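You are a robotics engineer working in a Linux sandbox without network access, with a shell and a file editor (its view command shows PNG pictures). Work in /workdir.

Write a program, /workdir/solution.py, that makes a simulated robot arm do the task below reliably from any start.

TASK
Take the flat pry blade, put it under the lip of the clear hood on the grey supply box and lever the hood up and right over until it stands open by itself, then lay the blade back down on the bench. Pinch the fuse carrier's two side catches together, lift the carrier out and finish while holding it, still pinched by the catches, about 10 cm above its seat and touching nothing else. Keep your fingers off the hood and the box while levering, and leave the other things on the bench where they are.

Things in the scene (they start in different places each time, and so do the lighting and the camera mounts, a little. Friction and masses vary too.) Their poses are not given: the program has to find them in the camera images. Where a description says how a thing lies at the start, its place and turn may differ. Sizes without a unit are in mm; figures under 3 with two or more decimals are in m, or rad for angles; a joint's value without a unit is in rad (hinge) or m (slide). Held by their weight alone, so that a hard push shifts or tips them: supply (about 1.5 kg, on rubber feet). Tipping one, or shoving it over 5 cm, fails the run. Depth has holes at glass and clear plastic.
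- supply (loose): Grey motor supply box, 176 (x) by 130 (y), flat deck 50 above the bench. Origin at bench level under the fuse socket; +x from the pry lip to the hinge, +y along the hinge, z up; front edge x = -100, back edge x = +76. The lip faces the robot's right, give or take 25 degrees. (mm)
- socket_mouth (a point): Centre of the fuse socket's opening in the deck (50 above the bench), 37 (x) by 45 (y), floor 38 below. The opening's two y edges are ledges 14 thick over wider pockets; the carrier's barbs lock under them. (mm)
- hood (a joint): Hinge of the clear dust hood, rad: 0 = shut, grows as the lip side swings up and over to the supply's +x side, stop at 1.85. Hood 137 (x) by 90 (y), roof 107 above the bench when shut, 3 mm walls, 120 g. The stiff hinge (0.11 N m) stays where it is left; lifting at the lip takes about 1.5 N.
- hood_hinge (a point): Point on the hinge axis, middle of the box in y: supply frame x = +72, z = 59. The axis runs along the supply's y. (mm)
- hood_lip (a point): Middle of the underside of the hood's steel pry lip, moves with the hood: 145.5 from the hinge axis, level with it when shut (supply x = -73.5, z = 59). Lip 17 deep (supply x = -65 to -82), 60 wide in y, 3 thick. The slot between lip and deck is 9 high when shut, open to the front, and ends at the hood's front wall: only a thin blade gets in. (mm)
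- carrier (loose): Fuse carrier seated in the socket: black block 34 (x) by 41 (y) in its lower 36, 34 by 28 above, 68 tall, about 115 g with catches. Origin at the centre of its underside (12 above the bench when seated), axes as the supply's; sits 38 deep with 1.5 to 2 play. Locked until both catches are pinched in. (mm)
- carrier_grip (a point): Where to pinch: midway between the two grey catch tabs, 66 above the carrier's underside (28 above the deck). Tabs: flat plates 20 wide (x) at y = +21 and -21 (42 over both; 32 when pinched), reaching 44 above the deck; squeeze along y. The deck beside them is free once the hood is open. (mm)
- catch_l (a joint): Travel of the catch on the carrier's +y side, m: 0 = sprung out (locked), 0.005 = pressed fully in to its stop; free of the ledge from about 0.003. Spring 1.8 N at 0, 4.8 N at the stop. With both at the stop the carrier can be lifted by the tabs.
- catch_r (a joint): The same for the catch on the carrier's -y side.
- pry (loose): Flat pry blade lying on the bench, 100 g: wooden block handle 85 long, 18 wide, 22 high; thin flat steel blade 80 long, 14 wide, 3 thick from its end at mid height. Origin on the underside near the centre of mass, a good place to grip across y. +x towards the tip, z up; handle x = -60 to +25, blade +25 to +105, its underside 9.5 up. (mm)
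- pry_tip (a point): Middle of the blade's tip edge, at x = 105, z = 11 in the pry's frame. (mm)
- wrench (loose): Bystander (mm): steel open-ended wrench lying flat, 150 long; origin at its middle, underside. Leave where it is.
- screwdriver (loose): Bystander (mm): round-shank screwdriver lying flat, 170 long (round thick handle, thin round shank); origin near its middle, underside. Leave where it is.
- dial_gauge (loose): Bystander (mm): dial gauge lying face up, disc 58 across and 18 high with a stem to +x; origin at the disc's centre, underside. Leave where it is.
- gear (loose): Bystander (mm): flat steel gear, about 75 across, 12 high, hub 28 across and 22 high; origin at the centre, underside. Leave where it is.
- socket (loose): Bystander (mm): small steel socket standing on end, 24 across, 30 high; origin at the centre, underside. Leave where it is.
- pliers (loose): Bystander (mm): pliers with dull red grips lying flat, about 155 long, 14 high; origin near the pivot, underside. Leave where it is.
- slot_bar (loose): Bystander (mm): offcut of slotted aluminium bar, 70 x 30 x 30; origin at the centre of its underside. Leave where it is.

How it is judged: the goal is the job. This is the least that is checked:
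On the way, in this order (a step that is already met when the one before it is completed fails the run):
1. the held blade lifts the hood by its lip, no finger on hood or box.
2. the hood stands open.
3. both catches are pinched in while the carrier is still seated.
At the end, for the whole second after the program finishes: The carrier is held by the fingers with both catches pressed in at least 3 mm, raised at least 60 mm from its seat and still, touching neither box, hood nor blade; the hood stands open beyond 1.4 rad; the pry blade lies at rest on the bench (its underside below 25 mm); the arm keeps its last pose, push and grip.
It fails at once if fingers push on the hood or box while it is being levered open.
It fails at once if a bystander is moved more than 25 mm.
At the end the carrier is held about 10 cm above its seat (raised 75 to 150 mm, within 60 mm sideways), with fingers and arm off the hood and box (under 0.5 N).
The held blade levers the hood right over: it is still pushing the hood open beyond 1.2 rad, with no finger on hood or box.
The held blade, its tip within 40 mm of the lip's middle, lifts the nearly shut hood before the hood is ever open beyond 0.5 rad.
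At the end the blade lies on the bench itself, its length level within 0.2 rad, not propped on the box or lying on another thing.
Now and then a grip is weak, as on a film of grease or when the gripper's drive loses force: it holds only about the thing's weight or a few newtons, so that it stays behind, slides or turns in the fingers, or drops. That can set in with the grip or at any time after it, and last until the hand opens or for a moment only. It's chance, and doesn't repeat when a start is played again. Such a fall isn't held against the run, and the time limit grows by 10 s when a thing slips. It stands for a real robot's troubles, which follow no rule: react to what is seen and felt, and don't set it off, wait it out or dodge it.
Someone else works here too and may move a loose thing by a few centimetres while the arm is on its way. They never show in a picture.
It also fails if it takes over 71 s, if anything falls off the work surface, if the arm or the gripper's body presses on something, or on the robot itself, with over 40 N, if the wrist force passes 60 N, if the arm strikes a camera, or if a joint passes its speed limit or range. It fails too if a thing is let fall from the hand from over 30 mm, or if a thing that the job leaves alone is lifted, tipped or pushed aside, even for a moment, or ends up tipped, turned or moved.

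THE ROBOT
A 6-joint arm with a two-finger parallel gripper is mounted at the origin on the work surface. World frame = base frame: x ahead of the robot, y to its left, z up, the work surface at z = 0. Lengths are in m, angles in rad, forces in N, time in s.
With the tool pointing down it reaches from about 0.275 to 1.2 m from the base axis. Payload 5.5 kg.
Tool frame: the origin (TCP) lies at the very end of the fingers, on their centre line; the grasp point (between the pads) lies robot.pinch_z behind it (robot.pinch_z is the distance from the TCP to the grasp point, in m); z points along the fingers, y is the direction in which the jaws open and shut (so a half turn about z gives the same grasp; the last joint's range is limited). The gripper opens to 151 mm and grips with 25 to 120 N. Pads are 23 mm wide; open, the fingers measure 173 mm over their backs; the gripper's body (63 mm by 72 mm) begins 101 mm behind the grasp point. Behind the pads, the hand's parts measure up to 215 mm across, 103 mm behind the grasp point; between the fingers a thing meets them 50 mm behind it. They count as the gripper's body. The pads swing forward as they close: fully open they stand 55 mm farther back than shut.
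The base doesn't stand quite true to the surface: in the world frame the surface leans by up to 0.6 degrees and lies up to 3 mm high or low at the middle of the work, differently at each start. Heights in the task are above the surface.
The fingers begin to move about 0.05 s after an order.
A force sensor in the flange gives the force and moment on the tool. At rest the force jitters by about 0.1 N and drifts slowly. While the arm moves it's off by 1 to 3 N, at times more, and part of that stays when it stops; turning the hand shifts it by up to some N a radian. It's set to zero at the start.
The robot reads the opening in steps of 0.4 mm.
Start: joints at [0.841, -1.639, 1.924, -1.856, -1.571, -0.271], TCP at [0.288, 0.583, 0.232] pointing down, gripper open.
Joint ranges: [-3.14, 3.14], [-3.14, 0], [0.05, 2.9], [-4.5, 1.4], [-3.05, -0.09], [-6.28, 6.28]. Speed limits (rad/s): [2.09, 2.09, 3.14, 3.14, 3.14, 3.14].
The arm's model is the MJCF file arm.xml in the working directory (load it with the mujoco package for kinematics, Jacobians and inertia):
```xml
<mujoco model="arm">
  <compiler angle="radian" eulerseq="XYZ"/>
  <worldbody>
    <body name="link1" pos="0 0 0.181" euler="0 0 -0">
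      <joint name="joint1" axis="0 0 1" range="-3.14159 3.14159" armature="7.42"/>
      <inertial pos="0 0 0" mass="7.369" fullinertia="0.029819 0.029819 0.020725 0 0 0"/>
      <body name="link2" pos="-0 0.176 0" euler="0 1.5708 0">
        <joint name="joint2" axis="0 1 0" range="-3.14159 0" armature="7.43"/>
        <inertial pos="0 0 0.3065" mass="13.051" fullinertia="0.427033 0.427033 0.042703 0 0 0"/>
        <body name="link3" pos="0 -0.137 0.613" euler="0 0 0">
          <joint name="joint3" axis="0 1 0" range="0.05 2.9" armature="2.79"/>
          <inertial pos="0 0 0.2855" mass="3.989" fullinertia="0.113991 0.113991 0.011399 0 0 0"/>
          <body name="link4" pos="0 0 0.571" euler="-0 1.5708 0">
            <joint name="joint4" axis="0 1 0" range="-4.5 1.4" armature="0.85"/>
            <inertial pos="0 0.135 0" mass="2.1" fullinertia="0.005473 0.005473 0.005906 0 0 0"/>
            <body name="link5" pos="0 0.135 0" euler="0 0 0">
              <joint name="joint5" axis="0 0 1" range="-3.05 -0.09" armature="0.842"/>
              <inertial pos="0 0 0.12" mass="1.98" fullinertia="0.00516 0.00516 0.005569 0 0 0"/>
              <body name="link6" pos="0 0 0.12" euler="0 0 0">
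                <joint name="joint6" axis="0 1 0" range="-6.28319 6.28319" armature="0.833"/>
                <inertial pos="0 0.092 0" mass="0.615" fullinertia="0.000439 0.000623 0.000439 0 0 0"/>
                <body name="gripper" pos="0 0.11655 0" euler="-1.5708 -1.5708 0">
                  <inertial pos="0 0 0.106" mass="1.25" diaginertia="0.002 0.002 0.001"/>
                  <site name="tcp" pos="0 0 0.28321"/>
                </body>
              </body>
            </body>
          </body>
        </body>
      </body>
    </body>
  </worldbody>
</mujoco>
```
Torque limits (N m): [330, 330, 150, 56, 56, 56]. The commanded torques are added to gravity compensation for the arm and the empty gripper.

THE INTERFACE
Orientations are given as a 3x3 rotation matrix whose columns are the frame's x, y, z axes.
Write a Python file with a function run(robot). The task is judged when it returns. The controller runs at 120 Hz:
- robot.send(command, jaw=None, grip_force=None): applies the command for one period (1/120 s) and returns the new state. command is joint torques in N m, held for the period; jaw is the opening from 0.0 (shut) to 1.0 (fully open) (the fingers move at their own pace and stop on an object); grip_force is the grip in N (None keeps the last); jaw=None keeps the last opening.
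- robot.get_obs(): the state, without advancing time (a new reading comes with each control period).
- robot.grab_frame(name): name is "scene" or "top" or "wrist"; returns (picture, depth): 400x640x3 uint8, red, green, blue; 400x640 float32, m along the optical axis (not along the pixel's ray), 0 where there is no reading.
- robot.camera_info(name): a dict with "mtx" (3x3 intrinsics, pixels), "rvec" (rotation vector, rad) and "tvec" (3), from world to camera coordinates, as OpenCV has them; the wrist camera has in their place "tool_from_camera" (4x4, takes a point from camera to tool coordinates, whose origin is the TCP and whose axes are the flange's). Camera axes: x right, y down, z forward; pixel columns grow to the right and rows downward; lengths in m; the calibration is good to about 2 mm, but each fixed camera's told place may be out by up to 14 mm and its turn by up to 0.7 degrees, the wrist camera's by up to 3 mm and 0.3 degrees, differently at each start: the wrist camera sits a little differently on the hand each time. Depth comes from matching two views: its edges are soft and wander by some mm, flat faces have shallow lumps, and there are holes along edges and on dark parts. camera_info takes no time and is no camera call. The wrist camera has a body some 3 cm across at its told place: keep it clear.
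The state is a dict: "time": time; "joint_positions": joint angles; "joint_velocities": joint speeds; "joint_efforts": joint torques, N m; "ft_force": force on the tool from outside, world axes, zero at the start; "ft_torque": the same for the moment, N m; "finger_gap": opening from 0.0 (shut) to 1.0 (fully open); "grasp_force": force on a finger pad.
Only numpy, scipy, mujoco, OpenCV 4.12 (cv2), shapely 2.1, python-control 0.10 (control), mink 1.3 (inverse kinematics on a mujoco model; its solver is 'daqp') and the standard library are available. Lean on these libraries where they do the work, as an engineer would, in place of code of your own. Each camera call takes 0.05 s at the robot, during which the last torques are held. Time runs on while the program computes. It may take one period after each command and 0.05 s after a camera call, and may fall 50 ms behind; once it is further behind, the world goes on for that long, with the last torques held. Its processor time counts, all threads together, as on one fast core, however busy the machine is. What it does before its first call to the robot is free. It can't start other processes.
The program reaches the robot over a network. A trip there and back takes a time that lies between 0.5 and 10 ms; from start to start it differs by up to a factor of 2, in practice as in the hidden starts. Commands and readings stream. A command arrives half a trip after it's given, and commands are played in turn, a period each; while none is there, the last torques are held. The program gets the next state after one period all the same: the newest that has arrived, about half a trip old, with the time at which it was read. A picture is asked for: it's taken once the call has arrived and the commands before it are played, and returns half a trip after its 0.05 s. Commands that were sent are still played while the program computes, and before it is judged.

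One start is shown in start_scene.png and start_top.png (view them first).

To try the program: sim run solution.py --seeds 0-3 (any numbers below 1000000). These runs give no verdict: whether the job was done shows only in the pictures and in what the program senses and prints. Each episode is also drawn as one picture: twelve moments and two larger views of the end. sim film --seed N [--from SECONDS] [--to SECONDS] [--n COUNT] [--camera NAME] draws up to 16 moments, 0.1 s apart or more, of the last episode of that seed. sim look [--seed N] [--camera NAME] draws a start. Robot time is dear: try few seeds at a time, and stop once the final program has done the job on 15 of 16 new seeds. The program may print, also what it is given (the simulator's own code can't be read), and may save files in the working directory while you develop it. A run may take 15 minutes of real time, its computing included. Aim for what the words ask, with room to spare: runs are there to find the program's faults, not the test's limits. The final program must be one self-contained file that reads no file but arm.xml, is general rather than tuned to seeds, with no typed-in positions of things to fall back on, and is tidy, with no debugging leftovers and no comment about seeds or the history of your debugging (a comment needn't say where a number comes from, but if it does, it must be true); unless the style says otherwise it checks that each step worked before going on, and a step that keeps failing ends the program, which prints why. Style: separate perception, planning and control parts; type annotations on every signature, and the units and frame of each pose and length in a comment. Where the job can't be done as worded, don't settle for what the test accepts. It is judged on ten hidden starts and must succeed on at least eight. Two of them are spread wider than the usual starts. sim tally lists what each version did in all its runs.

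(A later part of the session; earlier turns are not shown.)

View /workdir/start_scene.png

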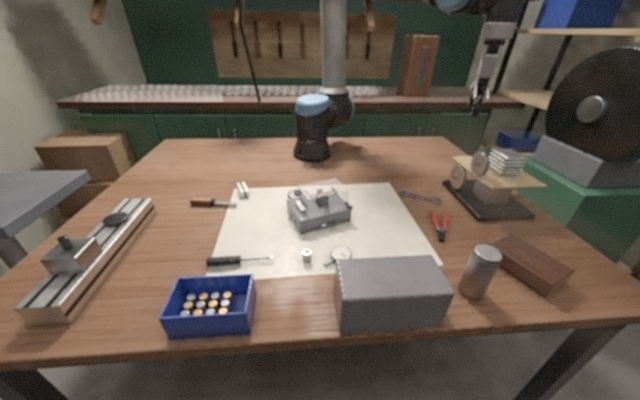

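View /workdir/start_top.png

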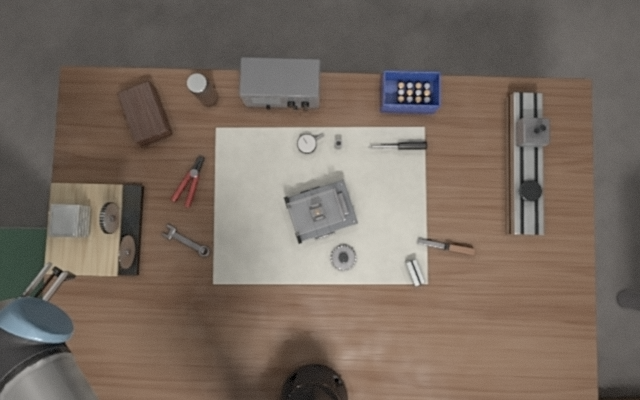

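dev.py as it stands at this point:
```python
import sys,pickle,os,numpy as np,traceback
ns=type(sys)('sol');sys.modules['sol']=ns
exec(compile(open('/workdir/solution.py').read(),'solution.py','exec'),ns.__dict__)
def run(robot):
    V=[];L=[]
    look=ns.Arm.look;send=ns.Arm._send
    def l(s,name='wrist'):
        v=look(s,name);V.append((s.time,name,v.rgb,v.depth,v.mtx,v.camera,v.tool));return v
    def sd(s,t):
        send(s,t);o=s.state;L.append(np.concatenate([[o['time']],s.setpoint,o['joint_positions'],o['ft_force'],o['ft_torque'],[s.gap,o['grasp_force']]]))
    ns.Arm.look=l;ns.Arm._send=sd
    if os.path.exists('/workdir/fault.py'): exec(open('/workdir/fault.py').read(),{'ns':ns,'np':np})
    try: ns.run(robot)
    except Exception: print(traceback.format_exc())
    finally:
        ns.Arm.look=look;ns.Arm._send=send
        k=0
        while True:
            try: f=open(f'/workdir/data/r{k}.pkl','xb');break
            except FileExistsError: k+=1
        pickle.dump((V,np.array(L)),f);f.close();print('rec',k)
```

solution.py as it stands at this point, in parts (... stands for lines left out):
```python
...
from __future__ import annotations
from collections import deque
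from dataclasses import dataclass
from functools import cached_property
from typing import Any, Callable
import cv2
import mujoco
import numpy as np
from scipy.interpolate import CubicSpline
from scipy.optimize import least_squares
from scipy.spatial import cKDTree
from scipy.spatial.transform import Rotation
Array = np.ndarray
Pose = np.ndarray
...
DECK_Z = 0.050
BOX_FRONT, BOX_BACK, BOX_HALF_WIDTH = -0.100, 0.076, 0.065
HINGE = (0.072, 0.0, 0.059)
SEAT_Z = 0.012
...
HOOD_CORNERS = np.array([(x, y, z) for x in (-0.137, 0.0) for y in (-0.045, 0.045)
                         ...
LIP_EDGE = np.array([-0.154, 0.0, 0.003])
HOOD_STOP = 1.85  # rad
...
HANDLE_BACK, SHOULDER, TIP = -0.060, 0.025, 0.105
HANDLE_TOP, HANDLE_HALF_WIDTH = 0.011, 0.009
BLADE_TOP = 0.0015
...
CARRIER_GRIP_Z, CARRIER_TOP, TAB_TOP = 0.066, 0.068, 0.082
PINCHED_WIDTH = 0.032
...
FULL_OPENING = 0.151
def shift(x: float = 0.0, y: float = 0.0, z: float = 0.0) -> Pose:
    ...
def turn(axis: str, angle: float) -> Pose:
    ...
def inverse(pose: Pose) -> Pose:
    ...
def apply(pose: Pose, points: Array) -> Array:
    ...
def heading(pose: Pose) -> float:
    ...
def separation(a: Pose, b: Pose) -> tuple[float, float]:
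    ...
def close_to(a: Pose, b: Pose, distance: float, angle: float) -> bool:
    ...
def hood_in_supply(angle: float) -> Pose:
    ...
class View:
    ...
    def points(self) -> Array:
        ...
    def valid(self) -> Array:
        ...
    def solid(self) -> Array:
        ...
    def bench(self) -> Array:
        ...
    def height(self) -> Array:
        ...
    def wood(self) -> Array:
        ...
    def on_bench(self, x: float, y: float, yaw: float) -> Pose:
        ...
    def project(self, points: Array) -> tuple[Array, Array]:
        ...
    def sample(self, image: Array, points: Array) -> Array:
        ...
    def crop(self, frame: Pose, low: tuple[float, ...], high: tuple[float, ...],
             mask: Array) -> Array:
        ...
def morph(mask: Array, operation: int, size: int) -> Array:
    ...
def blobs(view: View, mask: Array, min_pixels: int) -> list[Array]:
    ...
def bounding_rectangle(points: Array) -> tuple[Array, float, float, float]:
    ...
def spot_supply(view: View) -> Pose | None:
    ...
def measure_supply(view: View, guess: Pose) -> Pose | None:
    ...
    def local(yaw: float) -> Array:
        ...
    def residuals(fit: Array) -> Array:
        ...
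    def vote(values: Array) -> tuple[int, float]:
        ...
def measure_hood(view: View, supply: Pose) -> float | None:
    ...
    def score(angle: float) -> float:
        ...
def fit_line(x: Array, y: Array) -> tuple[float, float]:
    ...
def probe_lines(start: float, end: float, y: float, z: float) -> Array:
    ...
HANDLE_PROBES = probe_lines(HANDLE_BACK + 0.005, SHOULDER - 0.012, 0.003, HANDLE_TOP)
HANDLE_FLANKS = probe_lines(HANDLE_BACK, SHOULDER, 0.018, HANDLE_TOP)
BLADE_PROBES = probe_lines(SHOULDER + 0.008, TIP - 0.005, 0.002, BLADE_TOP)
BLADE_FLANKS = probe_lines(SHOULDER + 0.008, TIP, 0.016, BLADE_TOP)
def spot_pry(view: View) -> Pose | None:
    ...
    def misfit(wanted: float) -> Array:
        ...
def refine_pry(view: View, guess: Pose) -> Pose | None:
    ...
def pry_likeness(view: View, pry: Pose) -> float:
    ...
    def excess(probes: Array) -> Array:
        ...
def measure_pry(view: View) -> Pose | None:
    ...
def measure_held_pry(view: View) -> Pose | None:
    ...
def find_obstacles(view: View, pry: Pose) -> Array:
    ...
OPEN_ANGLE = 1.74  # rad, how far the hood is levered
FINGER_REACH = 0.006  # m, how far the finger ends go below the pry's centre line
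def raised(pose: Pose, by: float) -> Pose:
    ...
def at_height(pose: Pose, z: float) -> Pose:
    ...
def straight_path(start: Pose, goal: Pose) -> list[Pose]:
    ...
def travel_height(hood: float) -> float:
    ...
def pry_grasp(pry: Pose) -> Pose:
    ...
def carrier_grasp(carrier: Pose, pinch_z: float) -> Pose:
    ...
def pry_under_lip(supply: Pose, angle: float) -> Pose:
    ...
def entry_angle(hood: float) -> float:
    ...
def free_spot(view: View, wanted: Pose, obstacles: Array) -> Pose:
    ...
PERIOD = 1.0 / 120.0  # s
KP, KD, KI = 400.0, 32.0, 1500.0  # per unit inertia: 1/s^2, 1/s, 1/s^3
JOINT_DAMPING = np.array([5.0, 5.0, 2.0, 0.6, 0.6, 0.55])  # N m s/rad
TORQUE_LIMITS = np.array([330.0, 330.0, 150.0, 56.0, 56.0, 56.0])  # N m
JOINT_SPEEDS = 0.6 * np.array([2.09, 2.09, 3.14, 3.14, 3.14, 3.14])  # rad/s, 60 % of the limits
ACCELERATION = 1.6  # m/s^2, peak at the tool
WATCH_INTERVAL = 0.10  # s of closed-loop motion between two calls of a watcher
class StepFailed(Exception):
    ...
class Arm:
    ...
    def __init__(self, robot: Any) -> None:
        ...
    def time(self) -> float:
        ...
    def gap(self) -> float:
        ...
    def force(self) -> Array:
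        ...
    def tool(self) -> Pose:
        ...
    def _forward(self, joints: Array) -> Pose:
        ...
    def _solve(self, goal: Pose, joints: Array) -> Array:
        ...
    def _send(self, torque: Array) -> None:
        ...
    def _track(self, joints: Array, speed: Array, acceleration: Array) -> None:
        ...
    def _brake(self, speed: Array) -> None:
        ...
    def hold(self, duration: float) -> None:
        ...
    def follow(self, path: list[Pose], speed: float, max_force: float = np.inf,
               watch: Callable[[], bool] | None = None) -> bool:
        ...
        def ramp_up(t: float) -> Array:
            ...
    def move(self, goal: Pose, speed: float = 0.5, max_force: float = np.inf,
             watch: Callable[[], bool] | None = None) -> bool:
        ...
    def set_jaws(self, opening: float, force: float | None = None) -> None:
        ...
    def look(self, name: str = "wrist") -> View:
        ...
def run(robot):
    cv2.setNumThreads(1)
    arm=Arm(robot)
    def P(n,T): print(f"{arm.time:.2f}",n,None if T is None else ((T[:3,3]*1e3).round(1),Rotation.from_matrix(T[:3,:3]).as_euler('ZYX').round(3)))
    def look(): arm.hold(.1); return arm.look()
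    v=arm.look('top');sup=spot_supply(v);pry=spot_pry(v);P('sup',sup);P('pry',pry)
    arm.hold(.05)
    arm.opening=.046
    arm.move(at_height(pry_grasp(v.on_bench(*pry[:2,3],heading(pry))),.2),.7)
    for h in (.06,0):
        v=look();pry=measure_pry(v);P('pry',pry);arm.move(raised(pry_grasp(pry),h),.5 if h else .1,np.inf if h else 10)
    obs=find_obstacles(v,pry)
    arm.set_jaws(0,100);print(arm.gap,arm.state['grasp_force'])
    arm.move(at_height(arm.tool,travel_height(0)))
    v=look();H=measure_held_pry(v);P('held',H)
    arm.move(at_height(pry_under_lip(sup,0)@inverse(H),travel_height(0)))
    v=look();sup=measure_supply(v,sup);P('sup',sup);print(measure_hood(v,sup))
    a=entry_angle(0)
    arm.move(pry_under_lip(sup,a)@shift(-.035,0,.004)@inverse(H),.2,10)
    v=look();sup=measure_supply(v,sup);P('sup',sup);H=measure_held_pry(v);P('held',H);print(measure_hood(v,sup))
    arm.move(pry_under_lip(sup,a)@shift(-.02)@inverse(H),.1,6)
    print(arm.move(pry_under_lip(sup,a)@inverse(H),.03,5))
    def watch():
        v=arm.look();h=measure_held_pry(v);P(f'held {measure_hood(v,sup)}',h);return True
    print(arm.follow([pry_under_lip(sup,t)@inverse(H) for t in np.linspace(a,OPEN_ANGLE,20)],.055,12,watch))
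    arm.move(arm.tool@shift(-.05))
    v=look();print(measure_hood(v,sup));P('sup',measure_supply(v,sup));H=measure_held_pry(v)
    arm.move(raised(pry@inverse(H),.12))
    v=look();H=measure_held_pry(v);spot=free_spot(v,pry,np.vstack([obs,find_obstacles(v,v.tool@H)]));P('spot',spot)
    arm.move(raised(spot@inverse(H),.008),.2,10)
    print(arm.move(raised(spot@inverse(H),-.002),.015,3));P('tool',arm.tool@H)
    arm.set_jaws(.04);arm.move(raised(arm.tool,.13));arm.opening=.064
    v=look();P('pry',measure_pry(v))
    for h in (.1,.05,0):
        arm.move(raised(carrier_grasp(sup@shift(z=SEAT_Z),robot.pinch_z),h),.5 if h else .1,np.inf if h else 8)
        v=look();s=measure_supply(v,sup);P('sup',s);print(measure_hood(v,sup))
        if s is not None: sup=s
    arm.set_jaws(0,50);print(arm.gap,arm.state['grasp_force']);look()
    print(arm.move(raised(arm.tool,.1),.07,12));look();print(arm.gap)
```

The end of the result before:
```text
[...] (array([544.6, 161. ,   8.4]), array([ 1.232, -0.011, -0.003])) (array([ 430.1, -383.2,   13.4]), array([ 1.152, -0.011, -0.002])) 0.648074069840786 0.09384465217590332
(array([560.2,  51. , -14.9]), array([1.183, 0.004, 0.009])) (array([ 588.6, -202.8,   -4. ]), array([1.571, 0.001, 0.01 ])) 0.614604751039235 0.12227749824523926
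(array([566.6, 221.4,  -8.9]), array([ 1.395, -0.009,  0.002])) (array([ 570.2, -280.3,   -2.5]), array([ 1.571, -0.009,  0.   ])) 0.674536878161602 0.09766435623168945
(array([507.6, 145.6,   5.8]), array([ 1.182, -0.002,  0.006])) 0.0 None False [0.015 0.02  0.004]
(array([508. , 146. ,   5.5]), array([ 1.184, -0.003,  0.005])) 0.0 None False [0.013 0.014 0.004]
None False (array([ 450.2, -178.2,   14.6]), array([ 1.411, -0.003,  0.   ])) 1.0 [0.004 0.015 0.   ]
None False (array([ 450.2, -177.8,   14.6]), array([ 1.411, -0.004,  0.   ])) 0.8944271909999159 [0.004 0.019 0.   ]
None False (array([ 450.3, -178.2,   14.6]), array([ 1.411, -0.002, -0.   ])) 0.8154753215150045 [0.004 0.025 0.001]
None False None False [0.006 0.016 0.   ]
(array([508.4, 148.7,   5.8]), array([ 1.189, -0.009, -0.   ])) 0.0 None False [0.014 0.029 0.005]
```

```bash
cd /workdir; sed -i 's/^def run(robot):/np.set_printoptions(suppress=True)\ndef run(robot):/' dev.py; sim run dev.py --seeds 0
```

```text
seed 0: stopped at 22.49 s: the program stopped with an error, or used up its computing time (22.49 s, 0.06 s of it while the program computed)
  peaks (forces smoothed over 0.04 s; joint_speed as a share of its limit): {'wrist_N': 27.39, 'joint_speed': 0.6}
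  printed:
    Traceback (most recent call last):
      File "/workdir/dev.py", line 22, in run
        pickle.dump((V,np.array(L)),f);f.close();print('rec',k)
        ~~~~~~~~~~~^^^^^^^^^^^^^^^^^^^
    OSError: [Errno 27] File too large
    0.06 sup (array([518.8, 153.9,   5.4]), array([ 1.165, -0.006,  0.006]))
    0.06 pry (array([ 456.6, -171.5,   14.2]), array([ 1.361, -0.007,  0.005]))
    2.47 pry (array([ 449.5, -178.7,   14.8]), array([ 1.415, -0.005,  0.   ]))
    3.39 pry (array([ 450.2, -178.1,   14.5]), array([ 1.414, -0.002,  0.   ]))
    0.009337367374005305 109.88901521021035
    5.66 held (array([ 0.4,  0.2, -4.5]), array([-0.002, -0.001, -3.142]))
    6.67 sup (array([507.5, 145.6,   5.5]), array([ 1.186, -0.003,  0.006]))
    0.0
    7.59 sup (array([507.9, 145.4,   5.3]), array([ 1.185, -0.003,  0.005]))
    7.59 held (array([ 0.4,  0.1, -4.4]), array([-0.   ,  0.   , -3.142]))
    0.05043478260869566
    True
    9.23 held 0.010000000000000009 (array([ 0.4,  0.3, -4.5]), array([ 0.   , -0.006,  3.142]))
    9.40 held 0.07043478260869566 (array([ 0.2,  0.2, -4.4]), array([-0.001, -0.005, -3.142]))
    9.57 held 0.12086956521739133 (array([ 0.4,  0.2, -4.4]), array([-0.001, -0.005, -3.142]))
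    9.73 held 0.221304347826087 (array([ 0.1,  0.1, -4.4]), array([-0.   , -0.006, -3.142]))
    9.90 held 0.26130434782608697 (array([ 0.2,  0.3, -4.4]), array([-0.002, -0.005, -3.142]))
    10.07 held 0.34173913043478266 (array([ 0.2,  0.2, -4.4]), array([-0.002, -0.005,  3.142]))
    10.24 held 0.4221739130434783 (array([-0.1,  0.2, -4.4]), array([-0.001, -0.005, -3.142]))
    10.41 held 0.49260869565217397 (array([-0. ,  0.2, -4.4]), array([-0.002, -0.006, -3.142]))
    10.57 held 0.5430434782608696 (array([ 0.2,  0.1, -4.4]), array([ 0.001, -0.006, -3.142]))
    10.74 held 0.6234782608695653 (array([ 0.1,  0.1, -4.4]), array([-0.001, -0.004,  3.142]))
    10.91 held 0.6839130434782609 (array([ 0.1,  0.1, -4.4]), array([ 0.   , -0.005,  3.142]))
    11.07 held 0.7439130434782609 (array([ 0.3,  0.1, -4.4]), array([-0.001, -0.005, -3.142]))
    11.23 held 0.8143478260869565 (array([ 0.2,  0.4, -4.4]), array([-0.003, -0.004,  3.141]))
    11.41 held 0.8647826086956523 (array([ 0.5,  0.3, -4.5]), array([-0.003, -0.004,  3.142]))
    11.57 held 0.9352173913043479 (array([ 0.3,  0.3, -4.5]), array([-0.004, -0.005, -3.141]))
    11.73 held 0.9852173913043479 (array([ 0.2,  0.3, -4.5]), array([-0.003, -0.003, -3.142]))
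    11.91 held 1.0556521739130436 (array([ 0.3,  0.1, -4.4]), array([-0.   , -0.004, -3.141]))
    12.07 held 1.1160869565217393 (array([-0.2,  0.2, -4.5]), array([-0.002, -0.002, -3.142]))
    12.23 held 1.1865217391304348 (array([ 0.3,  0.1, -4.5]), array([ 0.   , -0.003, -3.142]))
    12.40 held 1.2369565217391305 (array([ 0.2,  0.2, -4.5]), array([-0.003, -0.002, -3.142]))
    12.57 held 1.3069565217391306 (array([ 0.2,  0.2, -4.4]), array([-0.002, -0.002, -3.142]))
    12.73 held 1.3673913043478263 (array([ 0.3,  0.2, -4.4]), array([-0.002, -0.002, -3.142]))
    12.90 held 1.4378260869565218 (array([ 0.2,  0.3, -4.4]), array([-0.003, -0.001, -3.142]))
    13.07 held 1.4882608695652175 (array([ 0.3,  0.2, -4.4]), array([-0.   , -0.   , -3.142]))
    13.23 held 1.558695652173913 (array([ 0.2,  0.2, -4.5]), array([-0.002, -0.001, -3.141]))
    13.40 held 1.608695652173913 (array([ 0.4,  0.3, -4.5]), array([-0.002, -0.002, -3.142]))
    13.57 held 1.6791304347826088 (array([ 0.2,  0.2, -4.4]), array([-0.003, -0.001, -3.142]))
    True
    1.7595652173913046
    14.51 sup (array([507.7, 145.9,   5.8]), array([ 1.184, -0.002,  0.006]))
    15.77 spot (array([ 460.3, -178.2,   15. ]), array([ 1.414, -0.003,  0.004]))
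    False
    17.35 tool (array([ 460.3, -178.2,   14.4]), array([ 1.414, -0.003,  0.004]))
    18.63 pry (array([ 459.8, -178.3,   14.6]), array([ 1.415, -0.005, -0.   ]))
    19.99 sup (array([507.1, 145.4,   5.9]), array([ 1.185, -0.002,  0.006]))
    1.7395652173913045
    20.63 sup (array([507.9, 145. ,   5.8]), array([ 1.186, -0.002,  0.005]))
    1.7595652173913046
    21.59 sup (array([508. , 146.5,   5.7]), array([ 1.175, -0.002,  0.005]))
    1.7595652173913046
    0.024650649867374006 52.51555119291879
    False
    0.024650649867374006
seed 0 drawn, picture: /workdir/pics/film_8_0.png
1 run
```

View /workdir/pics/film_8_0.png

```bash
cd /workdir; ls -la data; sim film --seed 0 --from 19.9 --to 22.5 --n 12 --camera wrist
```

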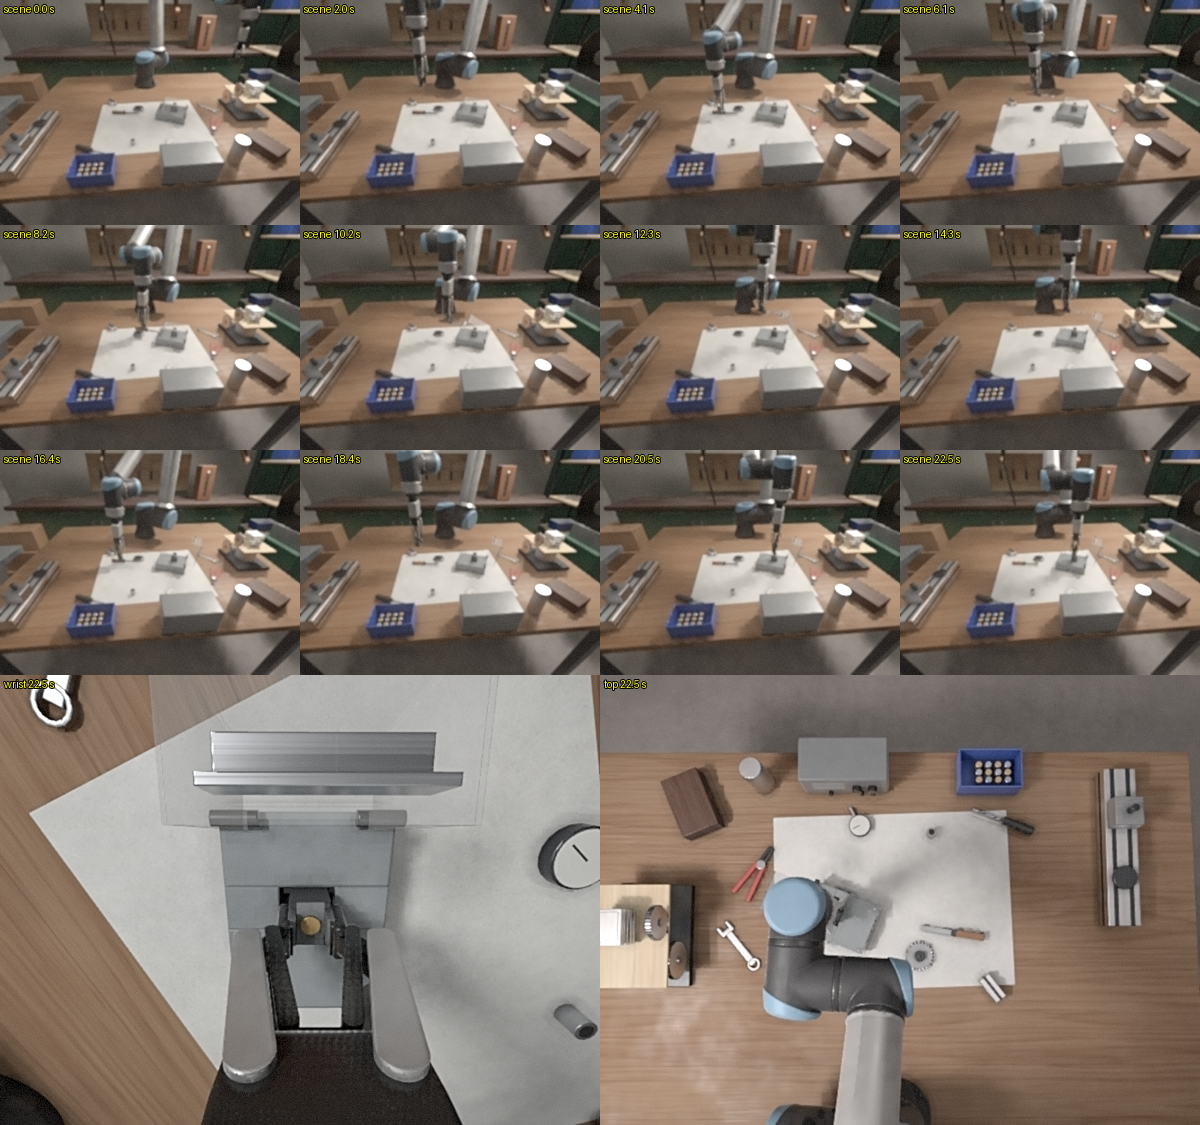

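```text
total 109924
drwxr-xr-x 2 agent agent     4096 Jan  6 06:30 .
drwxr-xr-x 6 agent agent     4096 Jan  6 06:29 ..
-rw-r--r-- 1 agent agent 67108864 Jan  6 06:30 r0.pkl
-rw-r--r-- 1 agent agent  5377744 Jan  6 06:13 s0.pkl
-rw-r--r-- 1 agent agent  5377744 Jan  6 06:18 s1.pkl
-rw-r--r-- 1 agent agent  5377744 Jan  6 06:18 s2.pkl
-rw-r--r-- 1 agent agent  5377744 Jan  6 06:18 s3.pkl
-rw-r--r-- 1 agent agent  5377744 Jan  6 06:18 s4.pkl
-rw-r--r-- 1 agent agent  5377744 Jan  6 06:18 s5.pkl
-rw-r--r-- 1 agent agent 13172930 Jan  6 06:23 w0.pkl
picture: /workdir/pics/part_0_0.png
```

View /workdir/pics/part_0_0.png

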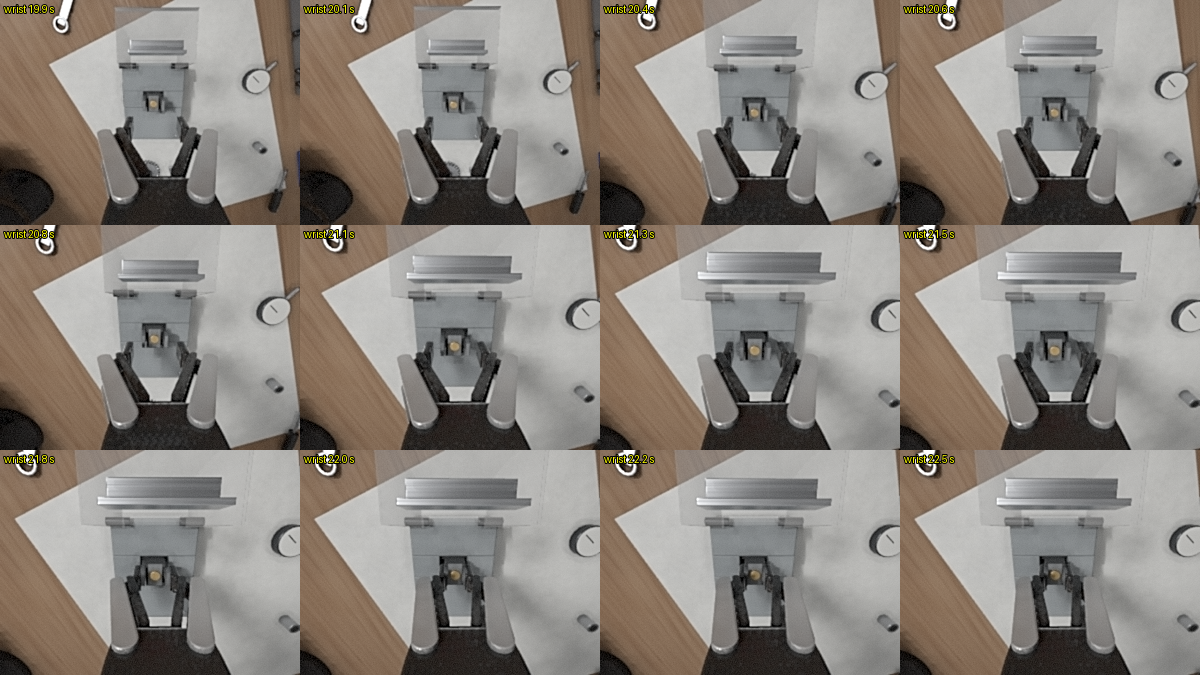

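```bash
cd /workdir; rm data/r0.pkl; df -h . | tail -1; python - <<'E'
s=open('dev.py').read()
s=s.replace("pickle.dump((V,np.array(L)),f);f.close();print('rec',k)","""pickle.dump((len(V),np.array(L)),f);f.close();print('rec',k)
        for i in range(0,len(V),25): pickle.dump(V[i:i+25],open(f'/workdir/data/r{k}_{i}.pkl','wb'))""")
open('dev.py','w').write(s)
s=open('solution.py').read()
s=s.replace("print(arm.move(raised(arm.tool,.1),.07,12))","arm.move(raised(arm.tool,.002));arm.hold(.3);print(arm.move(raised(arm.tool,.1),.07,12))")
open('solution.py','w').write(s)
E
cat > rec.py <<'E'
from solution import *
import pickle,sys,matplotlib;matplotlib.use('Agg');import matplotlib.pyplot as plt
np.set_printoptions(suppress=True,linewidth=160)
def P(T): return None if T is None else (*(T[:3,3]*1e3).round(1).tolist(),*Rotation.from_matrix(T[:3,:3]).as_euler('ZYX').round(3).tolist())
def load(k):
    n,L=pickle.load(open(f'data/r{k}.pkl','rb'));V=[]
    for i in range(0,n,25): V+=pickle.load(open(f'data/r{k}_{i}.pkl','rb'))
    return [(v[0],View(*v[2:])) for v in V],L
def at(V,t): return min(V,key=lambda v:abs(v[0]-t))[1]
def plot(L):
    t=L[:,0];f,a=plt.subplots(4,1,figsize=(18,12),sharex=True)
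    a[0].plot(t,(L[:,1:7]-L[:,7:13])*1e3);a[1].plot(t,L[:,13:16]);a[2].plot(t,L[:,16:19]);a[3].plot(t,L[:,19]*1e3,t,L[:,20])
    for x in a:x.grid()
    plt.tight_layout();plt.savefig('m.png',dpi=85)
def show(vs,f='m2.png',lo=-.01,hi=.11):
    o=[]
    for v in vs:
        h=cv2.applyColorMap(np.clip((v.height-lo)/(hi-lo)*255,0,255).astype('u1'),cv2.COLORMAP_TURBO);h[~v.valid]=0;o.append(np.hstack([v.rgb[...,::-1],h]))
    cv2.imwrite(f,np.vstack(o))
E
sim run dev.py --seeds 1 | grep -v "held [01]"; python -c "
from rec import *
V,L=load(0);plot(L);show([v for t,v in V[-4:]],hi=.2)"
```

View /workdir/m.png

View /workdir/m2.png

```text
/dev/vda        252G  1.8G   80G   3% /
seed 1: ran (25.04 s, 0.16 s of it while the program computed)
  peaks (forces smoothed over 0.04 s; joint_speed as a share of its limit): {'wrist_N': 25.36, 'joint_speed': 0.6}
  printed:
    0.06 sup (array([622.9,  71.8,  -3.1]), array([ 1.932, -0.013,  0.007]))
    0.06 pry (array([ 456.6, -238.4,    6.7]), array([ 1.78 , -0.012,  0.009]))
    2.65 pry (array([ 463. , -253.7,   12.9]), array([1.761, 0.004, 0.   ]))
    3.58 pry (array([ 462.8, -253.2,   12.7]), array([ 1.758,  0.003, -0.   ]))
    0.009710862068965518 109.49099985075009
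    5.86 held (array([ 1.3, -2.5, -4.5]), array([-0.004, -0.001, -3.141]))
    7.11 sup (array([628.4,  49. ,   0.5]), array([ 1.927, -0.   ,  0.009]))
    0.0
    8.07 sup (array([628.5,  48.5,   0.3]), array([ 1.932, -0.001,  0.01 ]))
    8.07 held (array([ 1.6, -2.5, -4.4]), array([-0.004, -0.001, -3.141]))
    0.06043478260869566
    True
    True
    1.7595652173913046
    14.97 sup (array([628.2,  48.9,   0.7]), array([1.928, 0.   , 0.009]))
    16.31 spot (array([ 462.8, -263.2,   13.3]), array([1.758, 0.001, 0.008]))
    False
    17.89 tool (array([ 462.8, -263.2,   12.7]), array([1.758, 0.001, 0.008]))
    19.18 pry (array([ 463. , -264.5,   12.9]), array([ 1.74 ,  0.004, -0.   ]))
    20.58 sup (array([628.2,  48.3,   0.8]), array([1.934, 0.   , 0.009]))
    1.7395652173913045
    21.23 sup (array([628.5,  48.4,   0.7]), array([1.925, 0.   , 0.009]))
    1.7495652173913046
    22.19 sup (array([628.5,  49.6,   0.7]), array([1.947, 0.   , 0.01 ]))
    1.7595652173913046
    0.024650649867374006 52.361100227572024
    False
    0.024277155172413793
    rec 0
seed 1 drawn, picture: /workdir/pics/film_9_1.png
1 run
```

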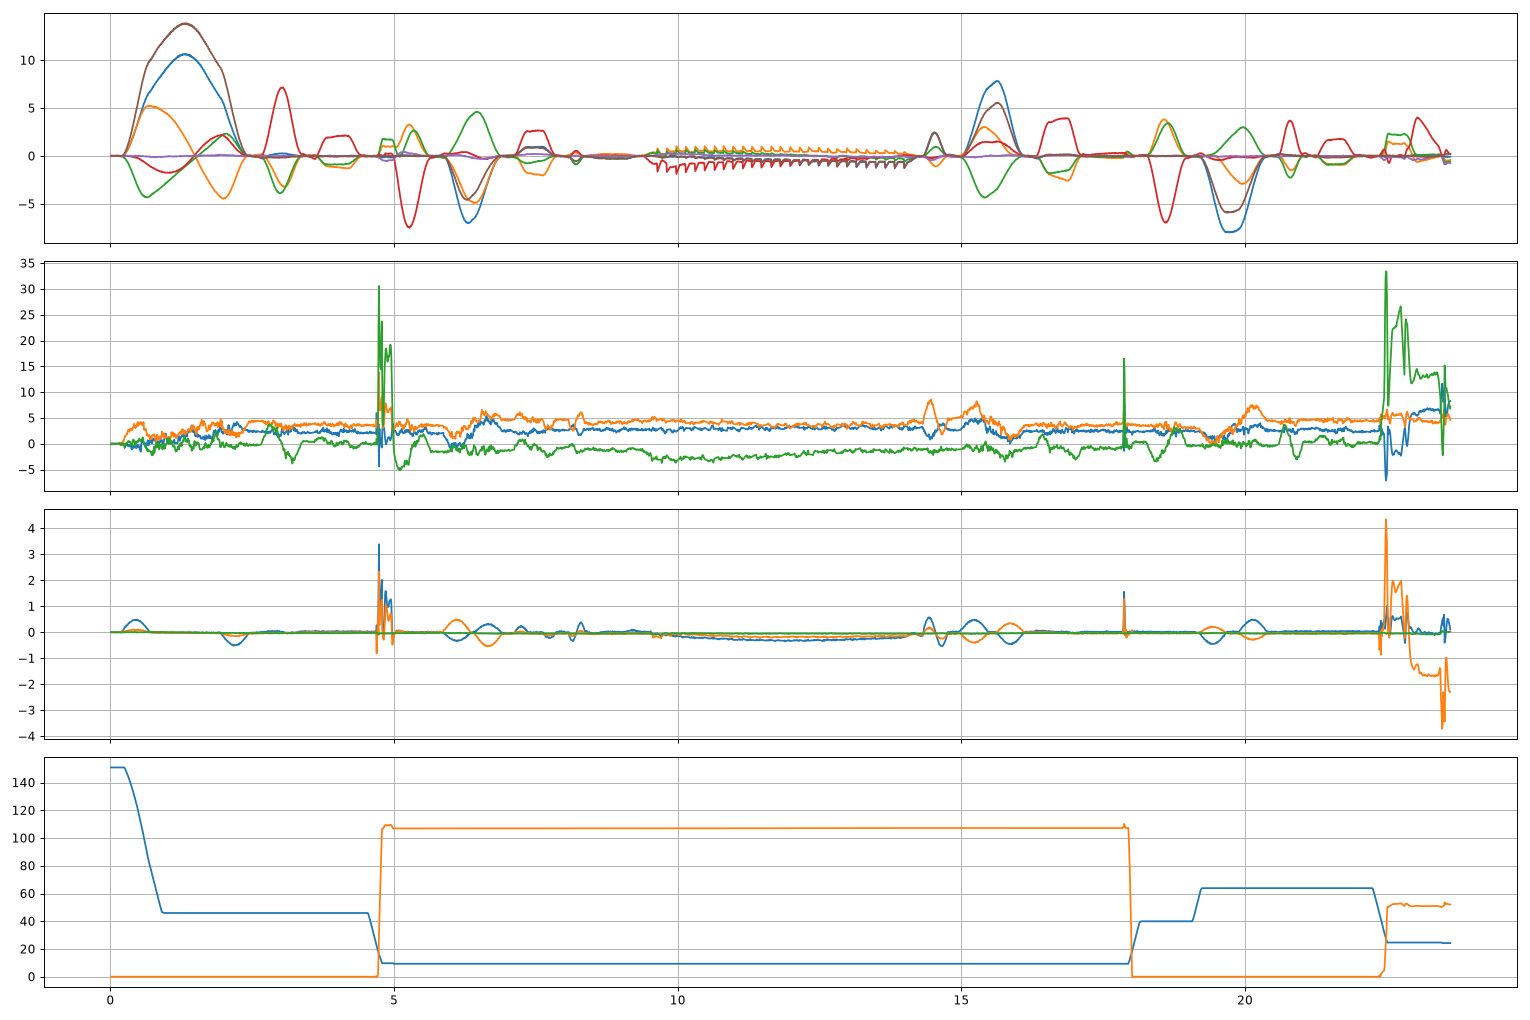

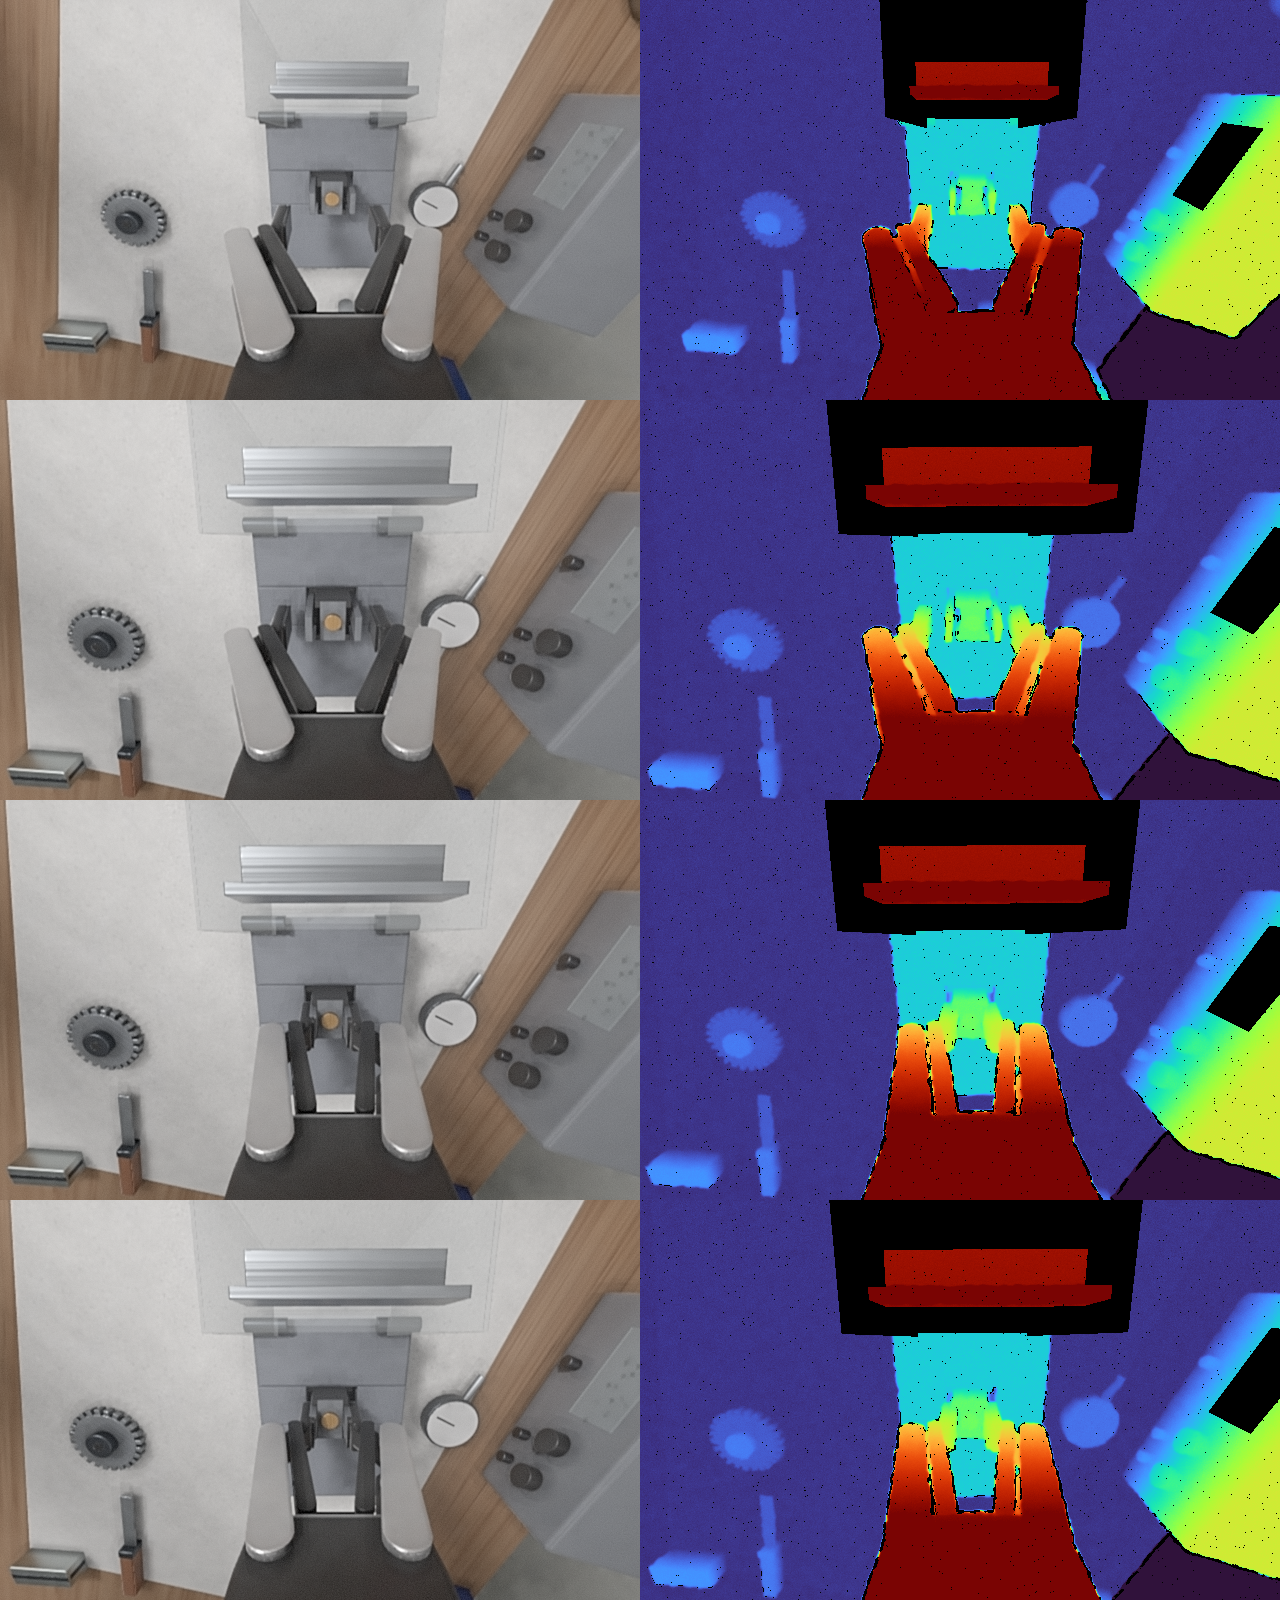

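```bash
cd /workdir; cat > t2.py <<'E'
from rec import *
V,L=load(0);s=shift(.6285,.0484,0)@turn('z',1.93)
f,a=plt.subplots(3,4,figsize=(20,14))
for r,k in enumerate((-4,-3,-2)):
    v=V[k][1];S=v.on_bench(.6285,.0484,1.93)
    p=v.crop(S,(-.04,-.045,.02),(.04,.045,.115),v.valid)*1e3
    a[r,0].scatter(p[:,1],p[:,0],c=p[:,2],s=14,cmap='turbo');a[r,1].scatter(p[:,1],p[:,2],c=p[:,0],s=4);a[r,2].scatter(p[:,0],p[:,2],c=abs(p[:,1]),s=4);a[r,3].imshow(v.rgb[160:260,280:380])
    hsv=cv2.cvtColor(v.rgb,cv2.COLOR_RGB2HSV);m=hsv[...,1]>60;q=v.crop(S,(-.04,-.045,.02),(.04,.045,.115),v.valid&m)*1e3;print(len(q),q.mean(0),q.std(0),np.median(hsv[160:260,280:380][m[160:260,280:380]],0))
for x in a[:,:3].ravel():x.grid();x.set_aspect(1)
plt.tight_layout();plt.savefig('m.png',dpi=80)
for t0 in(4.68,22.36):
  i=np.searchsorted(L[:,0],t0);print(np.c_[L[i:i+22,19]*1e3,L[i:i+22,20]].round(1).T)
E
python t2.py
```

View /workdir/m.png

```text
145 [ 1.4923562   0.2808805  82.36487708] [3.41503008 3.26647101 0.85061554] [ 16.  85. 174.]
231 [ 1.8289145   0.29631861 82.25405365] [3.4977093  3.4996844  0.88695929] [ 16.  89. 171.]
234 [ 1.18061642  1.29026892 82.22095633] [3.46645793 3.65040554 0.9154812 ] [ 16.  89. 149.]
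[[ 23.5  22.4  20.9  19.8  18.3  17.2  16.1  15.3  14.2  13.1  12.3  11.2  10.1   9.7   9.7   9.7   9.7   9.7   9.7   9.7   9.7   9.7]
 [  0.4   0.1   0.    0.    1.9  14.4  30.8  43.3  56.6  68.6  80.3  92.6 103.5 107.  106.9 107.1 107.4 108.2 108.9 109.1 109.3 109.4]]
[[45.6 44.4 43.  41.8 40.3 39.2 37.7 36.6 35.1 33.6 32.5 31.  29.9 28.8 27.6 26.5 25.4 24.7 24.7 24.7 24.7 24.7]
 [ 0.9  0.8  0.   1.   2.3  2.7  3.1  3.4  3.8  4.2  4.6  6.8 14.  20.4 25.7 32.3 43.8 50.2 50.3 50.2 50.5 50.8]]
```

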